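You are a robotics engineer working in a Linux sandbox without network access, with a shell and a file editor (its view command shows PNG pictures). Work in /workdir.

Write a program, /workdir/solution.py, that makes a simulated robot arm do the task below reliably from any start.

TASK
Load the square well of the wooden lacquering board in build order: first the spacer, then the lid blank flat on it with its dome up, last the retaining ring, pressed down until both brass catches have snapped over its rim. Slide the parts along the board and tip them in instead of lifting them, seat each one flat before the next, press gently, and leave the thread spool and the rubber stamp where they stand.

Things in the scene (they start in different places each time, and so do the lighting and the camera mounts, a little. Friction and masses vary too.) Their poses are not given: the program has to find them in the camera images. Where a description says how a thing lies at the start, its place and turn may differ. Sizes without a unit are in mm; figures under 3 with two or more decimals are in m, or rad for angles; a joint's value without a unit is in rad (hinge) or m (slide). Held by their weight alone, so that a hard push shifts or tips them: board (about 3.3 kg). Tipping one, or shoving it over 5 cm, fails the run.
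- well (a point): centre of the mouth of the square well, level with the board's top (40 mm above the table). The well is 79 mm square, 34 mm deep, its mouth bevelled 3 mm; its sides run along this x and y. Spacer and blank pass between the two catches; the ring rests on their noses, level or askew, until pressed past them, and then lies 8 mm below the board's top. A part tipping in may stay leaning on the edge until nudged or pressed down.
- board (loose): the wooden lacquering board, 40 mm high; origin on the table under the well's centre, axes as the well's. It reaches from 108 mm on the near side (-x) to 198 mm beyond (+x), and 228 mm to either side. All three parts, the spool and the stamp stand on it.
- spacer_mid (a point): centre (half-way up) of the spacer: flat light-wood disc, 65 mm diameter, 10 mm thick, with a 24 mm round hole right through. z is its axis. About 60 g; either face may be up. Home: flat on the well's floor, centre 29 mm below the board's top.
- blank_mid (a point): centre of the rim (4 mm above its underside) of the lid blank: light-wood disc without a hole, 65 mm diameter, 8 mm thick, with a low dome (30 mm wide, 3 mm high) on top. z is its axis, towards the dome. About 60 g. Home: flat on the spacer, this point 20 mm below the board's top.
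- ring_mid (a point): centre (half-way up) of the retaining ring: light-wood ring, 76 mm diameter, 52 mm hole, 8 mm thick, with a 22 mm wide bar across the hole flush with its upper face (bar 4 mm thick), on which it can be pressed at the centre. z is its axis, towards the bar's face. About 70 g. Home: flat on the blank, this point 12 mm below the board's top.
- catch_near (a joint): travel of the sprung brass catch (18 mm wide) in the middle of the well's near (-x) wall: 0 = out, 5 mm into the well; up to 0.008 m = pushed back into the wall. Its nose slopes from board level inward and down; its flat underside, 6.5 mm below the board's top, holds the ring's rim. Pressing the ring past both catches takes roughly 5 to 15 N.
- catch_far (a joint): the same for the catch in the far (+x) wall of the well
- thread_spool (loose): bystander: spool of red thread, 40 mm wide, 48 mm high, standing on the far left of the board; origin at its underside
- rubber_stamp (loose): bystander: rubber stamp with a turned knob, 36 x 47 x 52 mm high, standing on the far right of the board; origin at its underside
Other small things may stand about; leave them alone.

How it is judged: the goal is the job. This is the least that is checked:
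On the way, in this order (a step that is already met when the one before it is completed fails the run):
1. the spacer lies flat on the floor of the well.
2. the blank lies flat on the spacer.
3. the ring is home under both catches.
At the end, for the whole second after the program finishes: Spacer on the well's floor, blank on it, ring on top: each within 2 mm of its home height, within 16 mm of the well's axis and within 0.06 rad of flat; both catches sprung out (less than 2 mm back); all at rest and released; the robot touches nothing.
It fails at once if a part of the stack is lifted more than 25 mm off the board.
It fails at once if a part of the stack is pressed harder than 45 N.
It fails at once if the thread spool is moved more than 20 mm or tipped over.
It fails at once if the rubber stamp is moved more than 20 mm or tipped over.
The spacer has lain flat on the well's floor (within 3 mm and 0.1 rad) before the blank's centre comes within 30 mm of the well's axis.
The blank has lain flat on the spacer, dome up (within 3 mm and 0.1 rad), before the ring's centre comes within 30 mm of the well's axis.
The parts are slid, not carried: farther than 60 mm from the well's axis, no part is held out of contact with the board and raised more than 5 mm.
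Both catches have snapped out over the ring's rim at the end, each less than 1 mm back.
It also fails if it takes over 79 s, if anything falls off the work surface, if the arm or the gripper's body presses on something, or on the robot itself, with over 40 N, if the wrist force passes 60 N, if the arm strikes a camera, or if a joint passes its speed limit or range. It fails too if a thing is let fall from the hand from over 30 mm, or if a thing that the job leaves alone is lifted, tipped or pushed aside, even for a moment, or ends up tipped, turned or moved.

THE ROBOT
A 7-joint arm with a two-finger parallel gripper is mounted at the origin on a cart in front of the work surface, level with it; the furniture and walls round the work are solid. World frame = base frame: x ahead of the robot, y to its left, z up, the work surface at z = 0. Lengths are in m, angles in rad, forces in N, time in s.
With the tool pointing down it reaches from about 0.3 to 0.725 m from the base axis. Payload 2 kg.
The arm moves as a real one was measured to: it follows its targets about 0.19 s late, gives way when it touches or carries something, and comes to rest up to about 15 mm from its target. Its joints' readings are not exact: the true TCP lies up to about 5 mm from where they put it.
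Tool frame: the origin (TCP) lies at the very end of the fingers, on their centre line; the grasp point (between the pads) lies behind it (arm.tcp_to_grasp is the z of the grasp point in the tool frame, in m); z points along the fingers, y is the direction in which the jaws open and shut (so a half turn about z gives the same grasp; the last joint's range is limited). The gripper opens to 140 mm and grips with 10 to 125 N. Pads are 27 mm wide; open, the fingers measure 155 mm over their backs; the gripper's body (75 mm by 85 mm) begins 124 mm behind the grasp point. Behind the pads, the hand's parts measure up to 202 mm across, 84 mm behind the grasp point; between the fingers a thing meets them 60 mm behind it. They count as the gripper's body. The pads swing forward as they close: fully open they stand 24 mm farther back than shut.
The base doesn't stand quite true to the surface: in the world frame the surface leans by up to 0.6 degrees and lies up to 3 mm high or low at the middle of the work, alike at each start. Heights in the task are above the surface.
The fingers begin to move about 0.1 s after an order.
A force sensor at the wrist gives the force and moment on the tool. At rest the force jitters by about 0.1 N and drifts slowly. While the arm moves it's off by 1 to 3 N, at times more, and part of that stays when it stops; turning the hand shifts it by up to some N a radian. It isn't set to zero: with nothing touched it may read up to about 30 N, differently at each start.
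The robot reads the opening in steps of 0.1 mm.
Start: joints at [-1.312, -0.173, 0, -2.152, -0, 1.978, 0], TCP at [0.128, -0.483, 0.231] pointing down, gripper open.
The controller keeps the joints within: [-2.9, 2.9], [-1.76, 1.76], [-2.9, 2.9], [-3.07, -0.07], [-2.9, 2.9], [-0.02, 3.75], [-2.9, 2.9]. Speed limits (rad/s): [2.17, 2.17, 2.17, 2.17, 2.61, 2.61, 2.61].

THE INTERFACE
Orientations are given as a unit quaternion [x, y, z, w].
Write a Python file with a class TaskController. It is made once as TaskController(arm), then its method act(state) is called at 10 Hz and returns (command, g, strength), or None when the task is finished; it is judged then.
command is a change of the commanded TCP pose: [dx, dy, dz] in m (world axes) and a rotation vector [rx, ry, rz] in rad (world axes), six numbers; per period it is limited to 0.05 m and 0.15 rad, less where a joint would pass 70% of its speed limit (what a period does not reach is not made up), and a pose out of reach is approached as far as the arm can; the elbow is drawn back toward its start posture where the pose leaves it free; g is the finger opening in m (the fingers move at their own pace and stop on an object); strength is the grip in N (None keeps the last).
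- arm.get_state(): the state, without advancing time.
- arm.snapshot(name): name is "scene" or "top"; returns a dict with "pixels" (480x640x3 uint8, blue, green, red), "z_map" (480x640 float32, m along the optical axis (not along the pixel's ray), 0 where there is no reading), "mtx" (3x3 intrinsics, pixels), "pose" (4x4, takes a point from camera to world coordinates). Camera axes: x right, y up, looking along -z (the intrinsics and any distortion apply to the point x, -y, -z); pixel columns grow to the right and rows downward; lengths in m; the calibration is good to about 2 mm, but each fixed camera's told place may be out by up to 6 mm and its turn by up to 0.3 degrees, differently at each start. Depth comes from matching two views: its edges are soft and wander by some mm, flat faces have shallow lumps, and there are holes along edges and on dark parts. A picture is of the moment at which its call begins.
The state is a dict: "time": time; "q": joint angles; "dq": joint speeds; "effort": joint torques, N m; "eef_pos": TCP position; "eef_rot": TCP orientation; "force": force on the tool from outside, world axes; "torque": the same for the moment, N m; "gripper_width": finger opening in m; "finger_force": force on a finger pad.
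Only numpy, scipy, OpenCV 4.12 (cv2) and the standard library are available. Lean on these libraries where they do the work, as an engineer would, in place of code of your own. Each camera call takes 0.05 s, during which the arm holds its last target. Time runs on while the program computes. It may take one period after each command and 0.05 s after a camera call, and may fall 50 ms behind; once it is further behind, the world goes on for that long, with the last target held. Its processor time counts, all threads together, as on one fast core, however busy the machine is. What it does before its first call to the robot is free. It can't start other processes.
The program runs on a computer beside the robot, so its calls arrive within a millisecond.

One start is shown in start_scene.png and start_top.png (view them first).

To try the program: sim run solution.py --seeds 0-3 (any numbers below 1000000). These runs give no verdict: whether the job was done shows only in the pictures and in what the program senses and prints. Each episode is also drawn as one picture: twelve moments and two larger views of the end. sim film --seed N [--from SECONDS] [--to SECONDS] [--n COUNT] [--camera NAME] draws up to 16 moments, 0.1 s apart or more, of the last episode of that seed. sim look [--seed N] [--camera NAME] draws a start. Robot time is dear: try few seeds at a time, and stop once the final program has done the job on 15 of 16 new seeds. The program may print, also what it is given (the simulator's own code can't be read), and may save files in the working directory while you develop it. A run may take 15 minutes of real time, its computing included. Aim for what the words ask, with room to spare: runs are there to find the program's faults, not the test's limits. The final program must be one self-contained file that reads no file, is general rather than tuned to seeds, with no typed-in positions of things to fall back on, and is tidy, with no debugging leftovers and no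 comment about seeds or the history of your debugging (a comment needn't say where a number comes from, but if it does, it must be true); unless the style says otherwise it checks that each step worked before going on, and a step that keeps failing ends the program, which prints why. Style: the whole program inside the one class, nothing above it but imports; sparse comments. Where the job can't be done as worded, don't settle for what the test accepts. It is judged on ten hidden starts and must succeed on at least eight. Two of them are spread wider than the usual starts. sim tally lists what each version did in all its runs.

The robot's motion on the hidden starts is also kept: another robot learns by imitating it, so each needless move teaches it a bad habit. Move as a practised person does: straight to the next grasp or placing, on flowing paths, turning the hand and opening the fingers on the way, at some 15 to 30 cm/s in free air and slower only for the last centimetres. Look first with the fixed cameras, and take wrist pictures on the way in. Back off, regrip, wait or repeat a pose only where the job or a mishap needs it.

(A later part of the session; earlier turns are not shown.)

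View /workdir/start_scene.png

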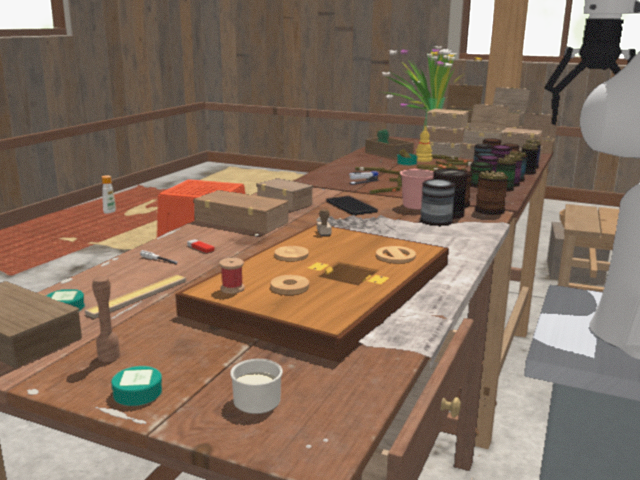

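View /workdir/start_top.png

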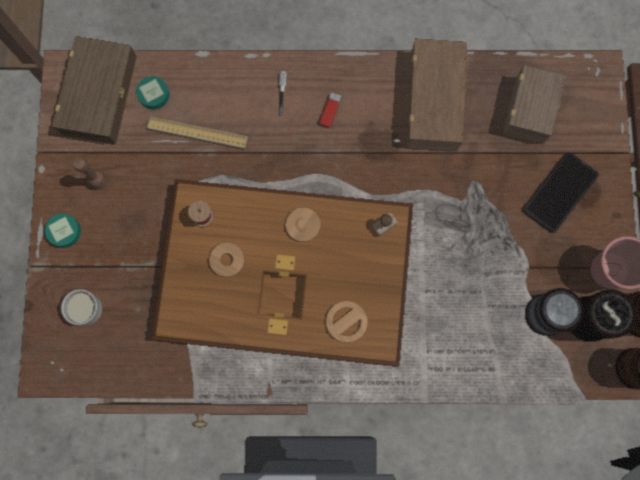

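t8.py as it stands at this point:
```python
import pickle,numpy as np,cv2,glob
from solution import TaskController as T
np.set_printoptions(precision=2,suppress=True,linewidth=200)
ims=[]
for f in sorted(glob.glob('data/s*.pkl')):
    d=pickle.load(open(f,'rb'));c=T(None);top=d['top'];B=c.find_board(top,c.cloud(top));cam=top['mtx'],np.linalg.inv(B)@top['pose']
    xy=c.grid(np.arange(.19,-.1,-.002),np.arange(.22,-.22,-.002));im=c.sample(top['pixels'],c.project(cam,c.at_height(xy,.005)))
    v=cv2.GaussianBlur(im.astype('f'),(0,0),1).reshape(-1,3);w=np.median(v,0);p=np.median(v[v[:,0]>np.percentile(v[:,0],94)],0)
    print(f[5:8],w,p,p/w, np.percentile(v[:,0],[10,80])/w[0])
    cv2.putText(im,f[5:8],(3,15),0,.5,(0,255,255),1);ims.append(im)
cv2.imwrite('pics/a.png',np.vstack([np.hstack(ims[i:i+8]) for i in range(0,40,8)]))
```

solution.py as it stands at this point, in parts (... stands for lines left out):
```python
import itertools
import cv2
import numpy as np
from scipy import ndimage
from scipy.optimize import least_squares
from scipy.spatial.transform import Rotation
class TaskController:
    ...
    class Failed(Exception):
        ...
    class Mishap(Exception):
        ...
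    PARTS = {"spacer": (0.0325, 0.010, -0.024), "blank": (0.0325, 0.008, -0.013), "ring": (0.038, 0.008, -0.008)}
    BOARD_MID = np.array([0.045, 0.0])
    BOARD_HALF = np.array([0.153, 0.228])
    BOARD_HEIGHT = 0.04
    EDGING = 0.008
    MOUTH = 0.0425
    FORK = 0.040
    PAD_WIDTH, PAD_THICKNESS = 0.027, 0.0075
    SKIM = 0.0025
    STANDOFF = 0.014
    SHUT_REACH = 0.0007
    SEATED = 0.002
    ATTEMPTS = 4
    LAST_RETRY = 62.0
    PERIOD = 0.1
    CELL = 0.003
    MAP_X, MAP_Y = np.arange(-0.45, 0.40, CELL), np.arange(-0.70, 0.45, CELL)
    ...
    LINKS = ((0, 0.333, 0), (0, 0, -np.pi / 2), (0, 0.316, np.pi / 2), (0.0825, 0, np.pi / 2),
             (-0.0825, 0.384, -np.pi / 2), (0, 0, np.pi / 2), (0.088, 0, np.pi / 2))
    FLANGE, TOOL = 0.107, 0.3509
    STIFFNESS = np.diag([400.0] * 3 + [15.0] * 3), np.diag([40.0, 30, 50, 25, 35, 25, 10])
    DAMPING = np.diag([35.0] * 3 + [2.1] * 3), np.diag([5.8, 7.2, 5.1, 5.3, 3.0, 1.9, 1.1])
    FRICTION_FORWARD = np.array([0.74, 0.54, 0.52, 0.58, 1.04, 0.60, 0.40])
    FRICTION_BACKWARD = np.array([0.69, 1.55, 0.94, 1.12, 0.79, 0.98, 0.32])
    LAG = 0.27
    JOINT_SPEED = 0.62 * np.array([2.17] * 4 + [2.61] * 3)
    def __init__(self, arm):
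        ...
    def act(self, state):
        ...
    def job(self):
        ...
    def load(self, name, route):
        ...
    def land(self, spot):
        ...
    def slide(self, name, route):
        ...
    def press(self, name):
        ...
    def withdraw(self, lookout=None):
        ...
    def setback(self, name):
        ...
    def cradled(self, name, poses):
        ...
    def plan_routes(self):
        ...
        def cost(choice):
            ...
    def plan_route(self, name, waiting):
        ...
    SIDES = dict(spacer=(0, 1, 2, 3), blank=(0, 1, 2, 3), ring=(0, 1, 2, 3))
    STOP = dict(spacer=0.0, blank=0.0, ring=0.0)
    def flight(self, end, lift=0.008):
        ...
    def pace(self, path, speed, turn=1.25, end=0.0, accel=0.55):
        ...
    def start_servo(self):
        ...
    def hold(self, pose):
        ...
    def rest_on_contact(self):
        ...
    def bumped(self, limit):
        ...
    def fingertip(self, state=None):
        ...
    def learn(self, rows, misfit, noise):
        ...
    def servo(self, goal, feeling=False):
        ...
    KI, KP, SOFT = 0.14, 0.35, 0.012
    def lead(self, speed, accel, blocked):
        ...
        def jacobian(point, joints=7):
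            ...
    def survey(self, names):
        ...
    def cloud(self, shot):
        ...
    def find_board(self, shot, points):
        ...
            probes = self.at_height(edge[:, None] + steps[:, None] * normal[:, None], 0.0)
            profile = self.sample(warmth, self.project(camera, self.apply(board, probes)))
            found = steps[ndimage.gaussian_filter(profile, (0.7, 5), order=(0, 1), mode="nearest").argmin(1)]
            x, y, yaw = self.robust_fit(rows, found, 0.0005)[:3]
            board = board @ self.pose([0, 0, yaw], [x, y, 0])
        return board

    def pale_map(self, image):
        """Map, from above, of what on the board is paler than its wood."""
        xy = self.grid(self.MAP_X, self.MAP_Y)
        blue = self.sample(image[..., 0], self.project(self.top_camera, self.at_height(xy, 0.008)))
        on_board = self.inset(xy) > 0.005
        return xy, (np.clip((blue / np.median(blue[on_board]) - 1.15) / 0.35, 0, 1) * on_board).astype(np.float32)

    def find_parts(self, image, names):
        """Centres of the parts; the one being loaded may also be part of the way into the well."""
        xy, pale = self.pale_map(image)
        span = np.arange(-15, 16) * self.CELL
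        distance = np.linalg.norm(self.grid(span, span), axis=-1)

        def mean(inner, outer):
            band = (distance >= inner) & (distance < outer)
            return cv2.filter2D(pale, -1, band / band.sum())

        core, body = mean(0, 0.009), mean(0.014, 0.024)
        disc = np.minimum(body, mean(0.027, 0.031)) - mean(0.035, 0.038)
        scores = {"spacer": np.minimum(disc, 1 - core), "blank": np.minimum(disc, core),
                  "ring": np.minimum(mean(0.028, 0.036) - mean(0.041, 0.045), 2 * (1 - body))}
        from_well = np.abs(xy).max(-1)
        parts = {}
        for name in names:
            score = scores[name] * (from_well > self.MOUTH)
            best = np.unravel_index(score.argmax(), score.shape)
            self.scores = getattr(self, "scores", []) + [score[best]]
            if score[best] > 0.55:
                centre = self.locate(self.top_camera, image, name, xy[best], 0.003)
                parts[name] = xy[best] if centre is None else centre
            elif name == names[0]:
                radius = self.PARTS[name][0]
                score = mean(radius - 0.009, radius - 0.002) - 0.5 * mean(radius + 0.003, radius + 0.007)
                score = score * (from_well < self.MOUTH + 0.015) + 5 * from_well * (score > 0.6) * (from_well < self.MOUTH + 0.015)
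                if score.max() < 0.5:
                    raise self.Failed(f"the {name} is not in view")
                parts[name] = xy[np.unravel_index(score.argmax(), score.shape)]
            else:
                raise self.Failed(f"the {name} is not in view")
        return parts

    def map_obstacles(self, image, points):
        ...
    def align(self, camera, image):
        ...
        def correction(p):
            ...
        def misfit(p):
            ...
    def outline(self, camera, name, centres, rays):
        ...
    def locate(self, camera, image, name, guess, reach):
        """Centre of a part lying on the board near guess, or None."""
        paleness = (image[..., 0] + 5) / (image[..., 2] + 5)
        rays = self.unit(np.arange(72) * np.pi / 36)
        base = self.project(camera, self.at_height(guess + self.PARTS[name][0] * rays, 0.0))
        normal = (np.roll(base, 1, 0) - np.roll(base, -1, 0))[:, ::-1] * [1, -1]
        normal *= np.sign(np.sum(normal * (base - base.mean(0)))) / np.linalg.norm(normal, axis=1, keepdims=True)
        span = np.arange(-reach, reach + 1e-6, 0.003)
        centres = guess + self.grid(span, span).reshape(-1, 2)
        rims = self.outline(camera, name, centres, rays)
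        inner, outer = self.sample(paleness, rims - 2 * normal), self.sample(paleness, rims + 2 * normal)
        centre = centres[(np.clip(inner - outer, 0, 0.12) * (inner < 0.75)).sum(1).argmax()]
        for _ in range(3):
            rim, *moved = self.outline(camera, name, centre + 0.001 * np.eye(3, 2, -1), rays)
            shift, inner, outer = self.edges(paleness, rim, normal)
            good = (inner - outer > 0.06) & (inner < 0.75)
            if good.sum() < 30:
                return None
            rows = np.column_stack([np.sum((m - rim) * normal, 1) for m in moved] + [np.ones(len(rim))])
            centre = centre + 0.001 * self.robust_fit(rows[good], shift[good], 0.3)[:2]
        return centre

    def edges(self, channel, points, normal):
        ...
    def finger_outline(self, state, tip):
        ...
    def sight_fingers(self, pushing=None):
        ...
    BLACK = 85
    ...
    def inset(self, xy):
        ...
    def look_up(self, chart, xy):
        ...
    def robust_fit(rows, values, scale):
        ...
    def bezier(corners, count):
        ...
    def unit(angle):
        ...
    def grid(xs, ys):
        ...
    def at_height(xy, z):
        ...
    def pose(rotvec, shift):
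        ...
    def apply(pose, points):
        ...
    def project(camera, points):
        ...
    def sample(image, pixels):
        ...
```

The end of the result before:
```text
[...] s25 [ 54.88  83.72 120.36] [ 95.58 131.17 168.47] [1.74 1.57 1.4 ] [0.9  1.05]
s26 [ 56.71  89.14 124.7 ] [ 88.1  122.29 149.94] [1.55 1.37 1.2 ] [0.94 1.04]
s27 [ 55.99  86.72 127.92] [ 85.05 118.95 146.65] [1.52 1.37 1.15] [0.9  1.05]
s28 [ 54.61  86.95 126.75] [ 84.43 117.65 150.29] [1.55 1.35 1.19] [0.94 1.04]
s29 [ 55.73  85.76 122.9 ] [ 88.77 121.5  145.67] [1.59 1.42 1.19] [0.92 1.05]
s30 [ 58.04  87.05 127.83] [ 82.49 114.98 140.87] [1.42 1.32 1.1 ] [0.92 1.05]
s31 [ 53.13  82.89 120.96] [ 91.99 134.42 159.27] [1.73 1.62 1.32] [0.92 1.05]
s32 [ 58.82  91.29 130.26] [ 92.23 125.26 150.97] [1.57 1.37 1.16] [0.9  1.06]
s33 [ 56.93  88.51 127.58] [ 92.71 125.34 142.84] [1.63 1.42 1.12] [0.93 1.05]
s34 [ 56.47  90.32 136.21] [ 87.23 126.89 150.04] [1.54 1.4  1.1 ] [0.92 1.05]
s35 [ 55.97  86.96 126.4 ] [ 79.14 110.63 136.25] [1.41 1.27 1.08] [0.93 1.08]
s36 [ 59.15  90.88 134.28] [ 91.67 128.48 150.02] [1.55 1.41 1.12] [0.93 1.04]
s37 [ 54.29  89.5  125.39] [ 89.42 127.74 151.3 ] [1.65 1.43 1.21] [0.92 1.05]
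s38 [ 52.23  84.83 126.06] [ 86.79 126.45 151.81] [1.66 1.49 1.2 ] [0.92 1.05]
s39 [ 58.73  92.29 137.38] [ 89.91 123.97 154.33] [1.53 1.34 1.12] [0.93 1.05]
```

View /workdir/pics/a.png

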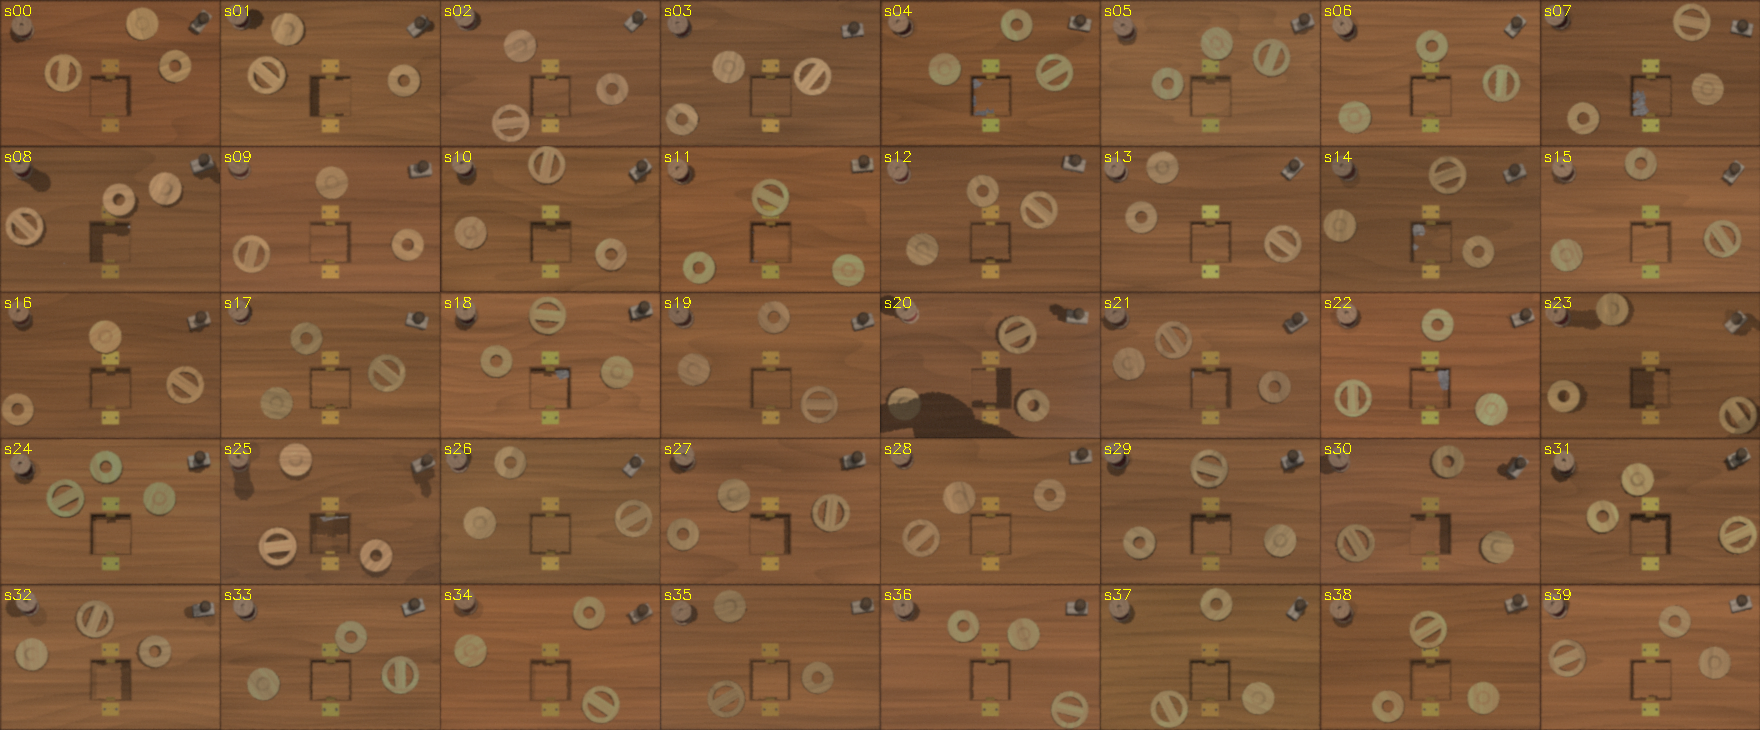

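```bash
cd /workdir; python3 - <<'E'
s=open('solution.py').read()
a=s.index('    def pale_map');b=s.index('    def find_parts')
s=s[:a]+'''    def pale_map(self, image):
        """Map, from above, of what is less red than the board's wood, in light or shade: 0 wood, 1 parts."""
        xy = self.grid(self.MAP_X, self.MAP_Y)
        paleness = self.paleness(cv2.GaussianBlur(image, (0, 0), 0.7))
        paleness = self.sample(paleness, self.project(self.top_camera, self.at_height(xy, 0.008)))
        on_board = self.inset(xy) > 0.008
        wood, light = np.percentile(paleness[on_board & (np.abs(xy).max(-1) > 0.08)], [50, 96])
        pale = np.clip(2 * (paleness - wood) / max(light - wood, 0.06) - 0.6, 0, 1)
        return xy, (pale * on_board).astype(np.float32)

    @staticmethod
    def paleness(image):
        return (0.6 * image[..., 0] + 0.4 * image[..., 1] + 3) / (image[..., 2] + 3)

'''+s[b:]
s=s.replace("paleness = (image[..., 0] + 5) / (image[..., 2] + 5)","paleness = self.paleness(image)").replace("(inner < 0.75)","(inner < 0.85)").replace("inner - outer > 0.06","inner - outer > 0.05")
open('solution.py','w').write(s)
E
cat > t8.py <<'E'
import pickle,numpy as np,cv2,glob
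from solution import TaskController as T
np.set_printoptions(precision=2,suppress=True,linewidth=200)
ims=[]
for f in sorted(glob.glob('data/s*.pkl')):
    d=pickle.load(open(f,'rb'));c=T(None);top=d['top'];B=c.find_board(top,c.cloud(top));c.top_camera=top['mtx'],np.linalg.inv(B)@top['pose']
    xy,p=c.pale_map(top['pixels'].astype('f'));im=cv2.resize((p[110:220,155:313][::-1,::-1]*255).astype('uint8'),None,fx=1.4,fy=1.4)
    cv2.putText(im,f[5:8],(3,150),0,.5,255,1);ims.append(im)
cv2.imwrite('pics/c.png',np.vstack([np.hstack(ims[i:i+8]) for i in range(0,40,8)]))
E
python3 t8.py; python3 t7.py
```

View /workdir/pics/c.png

```text
s00 0.26 [0.48 0.  ]   13 [0.98 0.97 1.  ] 12 0.7 0.7 [ 13.  91. 625.] [ 24.  46. 677.] [ 19.  99. 560.]
s01 0.22 [ 0.51 -0.02]  -12 [0.98 0.99 1.  ] 12 0.4 1.2 [ 41.  51. 558.] [ 18.  43. 706.] [ 19.  82. 632.]
s02 0.24 [ 0.48 -0.08]  -11 [0.99 0.97 1.  ] 12 0.4 1.3 [ 72.  71. 531.] [ 32. 106. 617.] [108.  15. 495.]
s03 0.23 [0.47 0.02]    2 [1. 1. 1.] 12 0.5 0.7 [ 53.  18. 488.] [ 29. 106. 586.] [ 16. 107. 574.]
s04 0.23 [0.5  0.12]   -6 [0.95 0.89 1.  ] 12 0.7 1.0 [ 26.  45. 670.] [ 19. 100. 649.] [ 16.  75. 560.]
s05 0.23 [ 0.52 -0.  ]   -3 [0.97 0.93 1.  ] 12 0.9 0.8 [ 41. 127. 600.] [ 42.  62. 675.] [ 13.  80. 659.]
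s06 0.22 [0.47 0.08]   12 [0.89 0.92 0.97] 12 0.4 1.3 [ 74.  62. 630.] [ 97.  28. 483.] [ 47.  49. 564.]
s07 0.22 [0.46 0.1 ]   -8 [0.98 0.97 1.  ] 12 0.2 0.8 [102.  46. 514.] [ 61.  81. 470.] [ 15.  45. 630.]
s08 0.21 [ 0.55 -0.07]  -13 [0.95 1.   1.  ] 12 0.8 0.5 [ 14.  88. 688.] [ 15.  54. 715.] [ 49.  18. 665.]
s09 0.22 [ 0.54 -0.  ]   10 [0.98 0.97 1.  ] 12 0.2 0.4 [ 62.  37. 600.] [105.  42. 704.] [103.  31. 526.]
s10 0.22 [0.48 0.04]   -1 [0.96 0.95 0.99] 12 0.6 1.6 [ 94.  59. 483.] [ 70.  34. 568.] [ 85.  22. 688.]
s11 0.22 [0.51 0.09]    8 [0.97 0.98 0.98] 12 0.4 0.8 [ 31.  37. 534.] [ 32.  24. 528.] [123.  65. 670.]
s12 0.23 [0.47 0.06]   14 [0.97 0.96 1.  ] 12 0.5 0.7 [ 27.  75. 620.] [ 91.  58. 473.] [ 19.  87. 616.]
s13 0.22 [0.47 0.  ]   -9 [1. 1. 1.] 12 0.4 0.5 [ 17.  62. 593.] [ 20.  34. 687.] [ 86.  39. 474.]
s14 0.21 [0.54 0.11]   -7 [0.98 0.99 1.  ] 12 0.6 1.2 [ 63.  84. 528.] [ 53.  22. 702.] [ 55.  42. 712.]
s15 0.20 [ 0.52 -0.02]  -13 [0.93 0.98 1.  ] 12 0.4 1.3 [ 81.  15. 724.] [ 99.  28. 563.] [ 67.  39. 527.]
s16 0.22 [ 0.5  -0.02]   -4 [1.   0.88 1.  ] 12 0.2 1.0 [ 45.  21. 513.] [ 86.  64. 656.] [ 67.  34. 544.]
s17 0.21 [ 0.46 -0.07]  -12 [0.97 0.98 1.  ] 12 0.6 0.6 [ 44. 102. 608.] [ 97.  72. 484.] [ 22.  94. 550.]
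s18 0.21 [ 0.5  -0.12]   -4 [0.94 0.98 0.99] 12 0.6 1.1 [ 20.  98. 610.] [ 52.  68. 619.] [100.  16. 716.]
s19 0.20 [0.53 0.08]  -13 [0.97 0.99 1.  ] 12 0.5 1.2 [ 60.  21. 719.] [ 35.  47. 683.] [ 98.  58. 512.]
s20 0.20 [0.46 0.02]    1 [0.99 0.92 1.  ] 12 0.7 1.1 [ 35.  45. 472.] [ 79.  25. 479.] [ 17.  89. 611.]
s21 0.20 [0.54 0.08]    6 [0.99 0.97 1.  ] 12 0.5 1.2 [ 75.  61. 571.] [ 14.  39. 659.] [ 22. 101. 681.]
s22 0.20 [ 0.52 -0.11]    4 [0.94 0.99 1.  ] 12 0.6 1.6 [ 74.  40. 713.] [101.  58. 568.] [ 96.  34. 517.]
s23 0.19 [0.53 0.06]  -11 [0.97 0.97 1.  ] 12 0.4 0.9 [ 92.  20. 617.] [ 16.  76. 723.] [ 87.  14. 510.]
s24 0.19 [0.51 0.1 ]    0 [1.   0.99 1.  ] 12 0.9 0.7 [ 18.  29. 705.] [ 21.  90. 634.] [ 18.  86. 669.]
s25 0.19 [ 0.49 -0.15]   -4 [0.89 0.96 0.87] 12 0.8 1.3 [ 90.  36. 542.] [ 26.  43. 685.] [107.  69. 502.]
s26 0.20 [ 0.47 -0.04]    6 [1.   0.99 1.  ] 12 0.7 1.3 [ 16.  46. 642.] [ 54.  55. 504.] [ 38.  25. 595.]
s27 0.20 [ 0.48 -0.13]   -5 [0.98 0.99 1.  ] 12 0.3 0.5 [ 13.  18. 512.] [ 28. 116. 586.] [ 23.  82. 615.]
s28 0.20 [0.47 0.  ]   -6 [0.99 0.99 1.  ] 12 0.8 1.8 [ 12.  73. 594.] [ 24. 123. 568.] [101.  46. 514.]
s29 0.20 [0.55 0.06]  -12 [0.97 1.   1.  ] 12 0.7 0.9 [ 68.  53. 615.] [ 70.  54. 530.] [ 87.  41. 722.]
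s30 0.20 [ 0.48 -0.09]    3 [0.98 0.99 1.  ] 12 0.8 1.7 [ 80.  28. 683.] [ 95.  48. 518.] [101.  38. 470.]
s31 0.20 [ 0.49 -0.09]   -1 [0.99 0.99 1.  ] 12 0.5 1.0 [ 35. 117. 563.] [ 60.  74. 640.] [ 62.  20. 560.]
s32 0.20 [ 0.47 -0.04]   -7 [0.94 0.97 1.  ] 12 0.6 0.7 [ 30. 104. 587.] [ 22.  54. 598.] [ 46.  55. 650.]
s33 0.20 [0.47 0.05]   -5 [0.93 0.97 1.  ] 12 0.4 1.1 [ 37. 128. 561.] [ 97.  58. 525.] [ 78.  45. 487.]
s34 0.20 [ 0.51 -0.  ]    4 [0.94 0.97 1.  ] 12 1.1 1.4 [ 15.  64. 687.] [ 16.  54. 615.] [ 96.  35. 523.]
s35 0.20 [ 0.49 -0.1 ]   13 [0.98 0.94 1.  ] 12 0.3 0.3 [ 76.  97. 580.] [ 24.  40. 646.] [ 94.  37. 466.]
s36 0.21 [ 0.49 -0.13]    4 [0.93 0.91 0.99] 12 0.4 1.1 [  6.  91. 617.] [ 19. 118. 640.] [ 41.  16. 542.]
s37 0.20 [ 0.52 -0.09]    6 [0.98 0.98 1.  ] 12 1.0 1.2 [ 66.  18. 725.] [ 77.  57. 555.] [100.  20. 506.]
s38 0.21 [0.46 0.01]   -3 [0.87 0.95 0.91] 12 0.6 1.3 [ 40.  20. 479.] [ 44.  62. 467.] [108.  55. 623.]
s39 0.21 [0.51 0.03]   -5 [0.97 0.96 0.99] 12 0.4 0.8 [ 38.  76. 651.] [ 36.  82. 571.] [ 30.  28. 639.]
```

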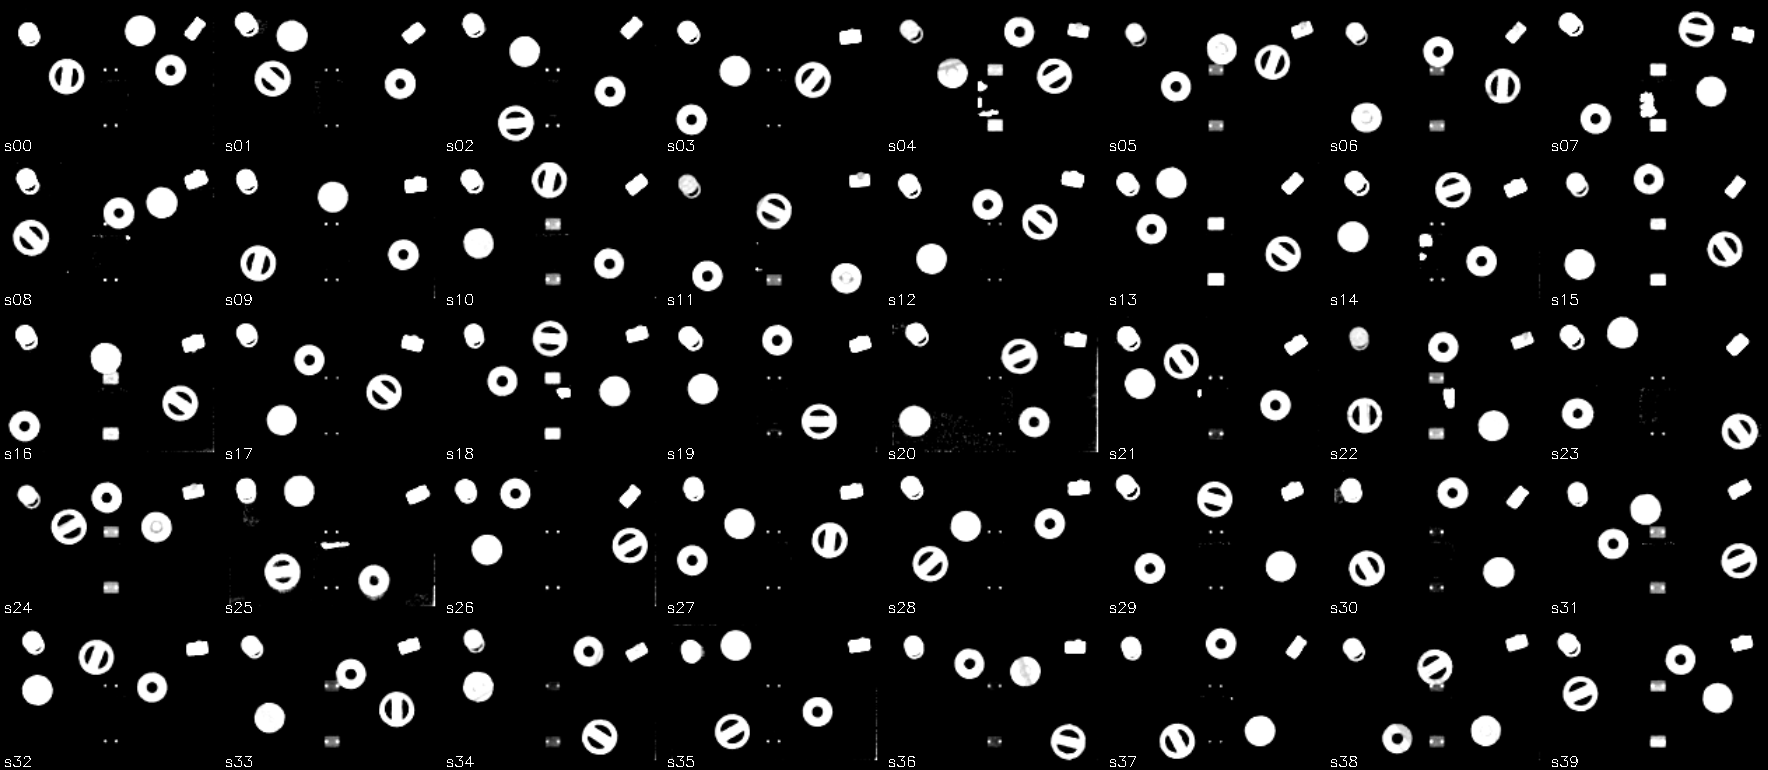

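View /workdir/pics/a.png

View /workdir/pics/b.png

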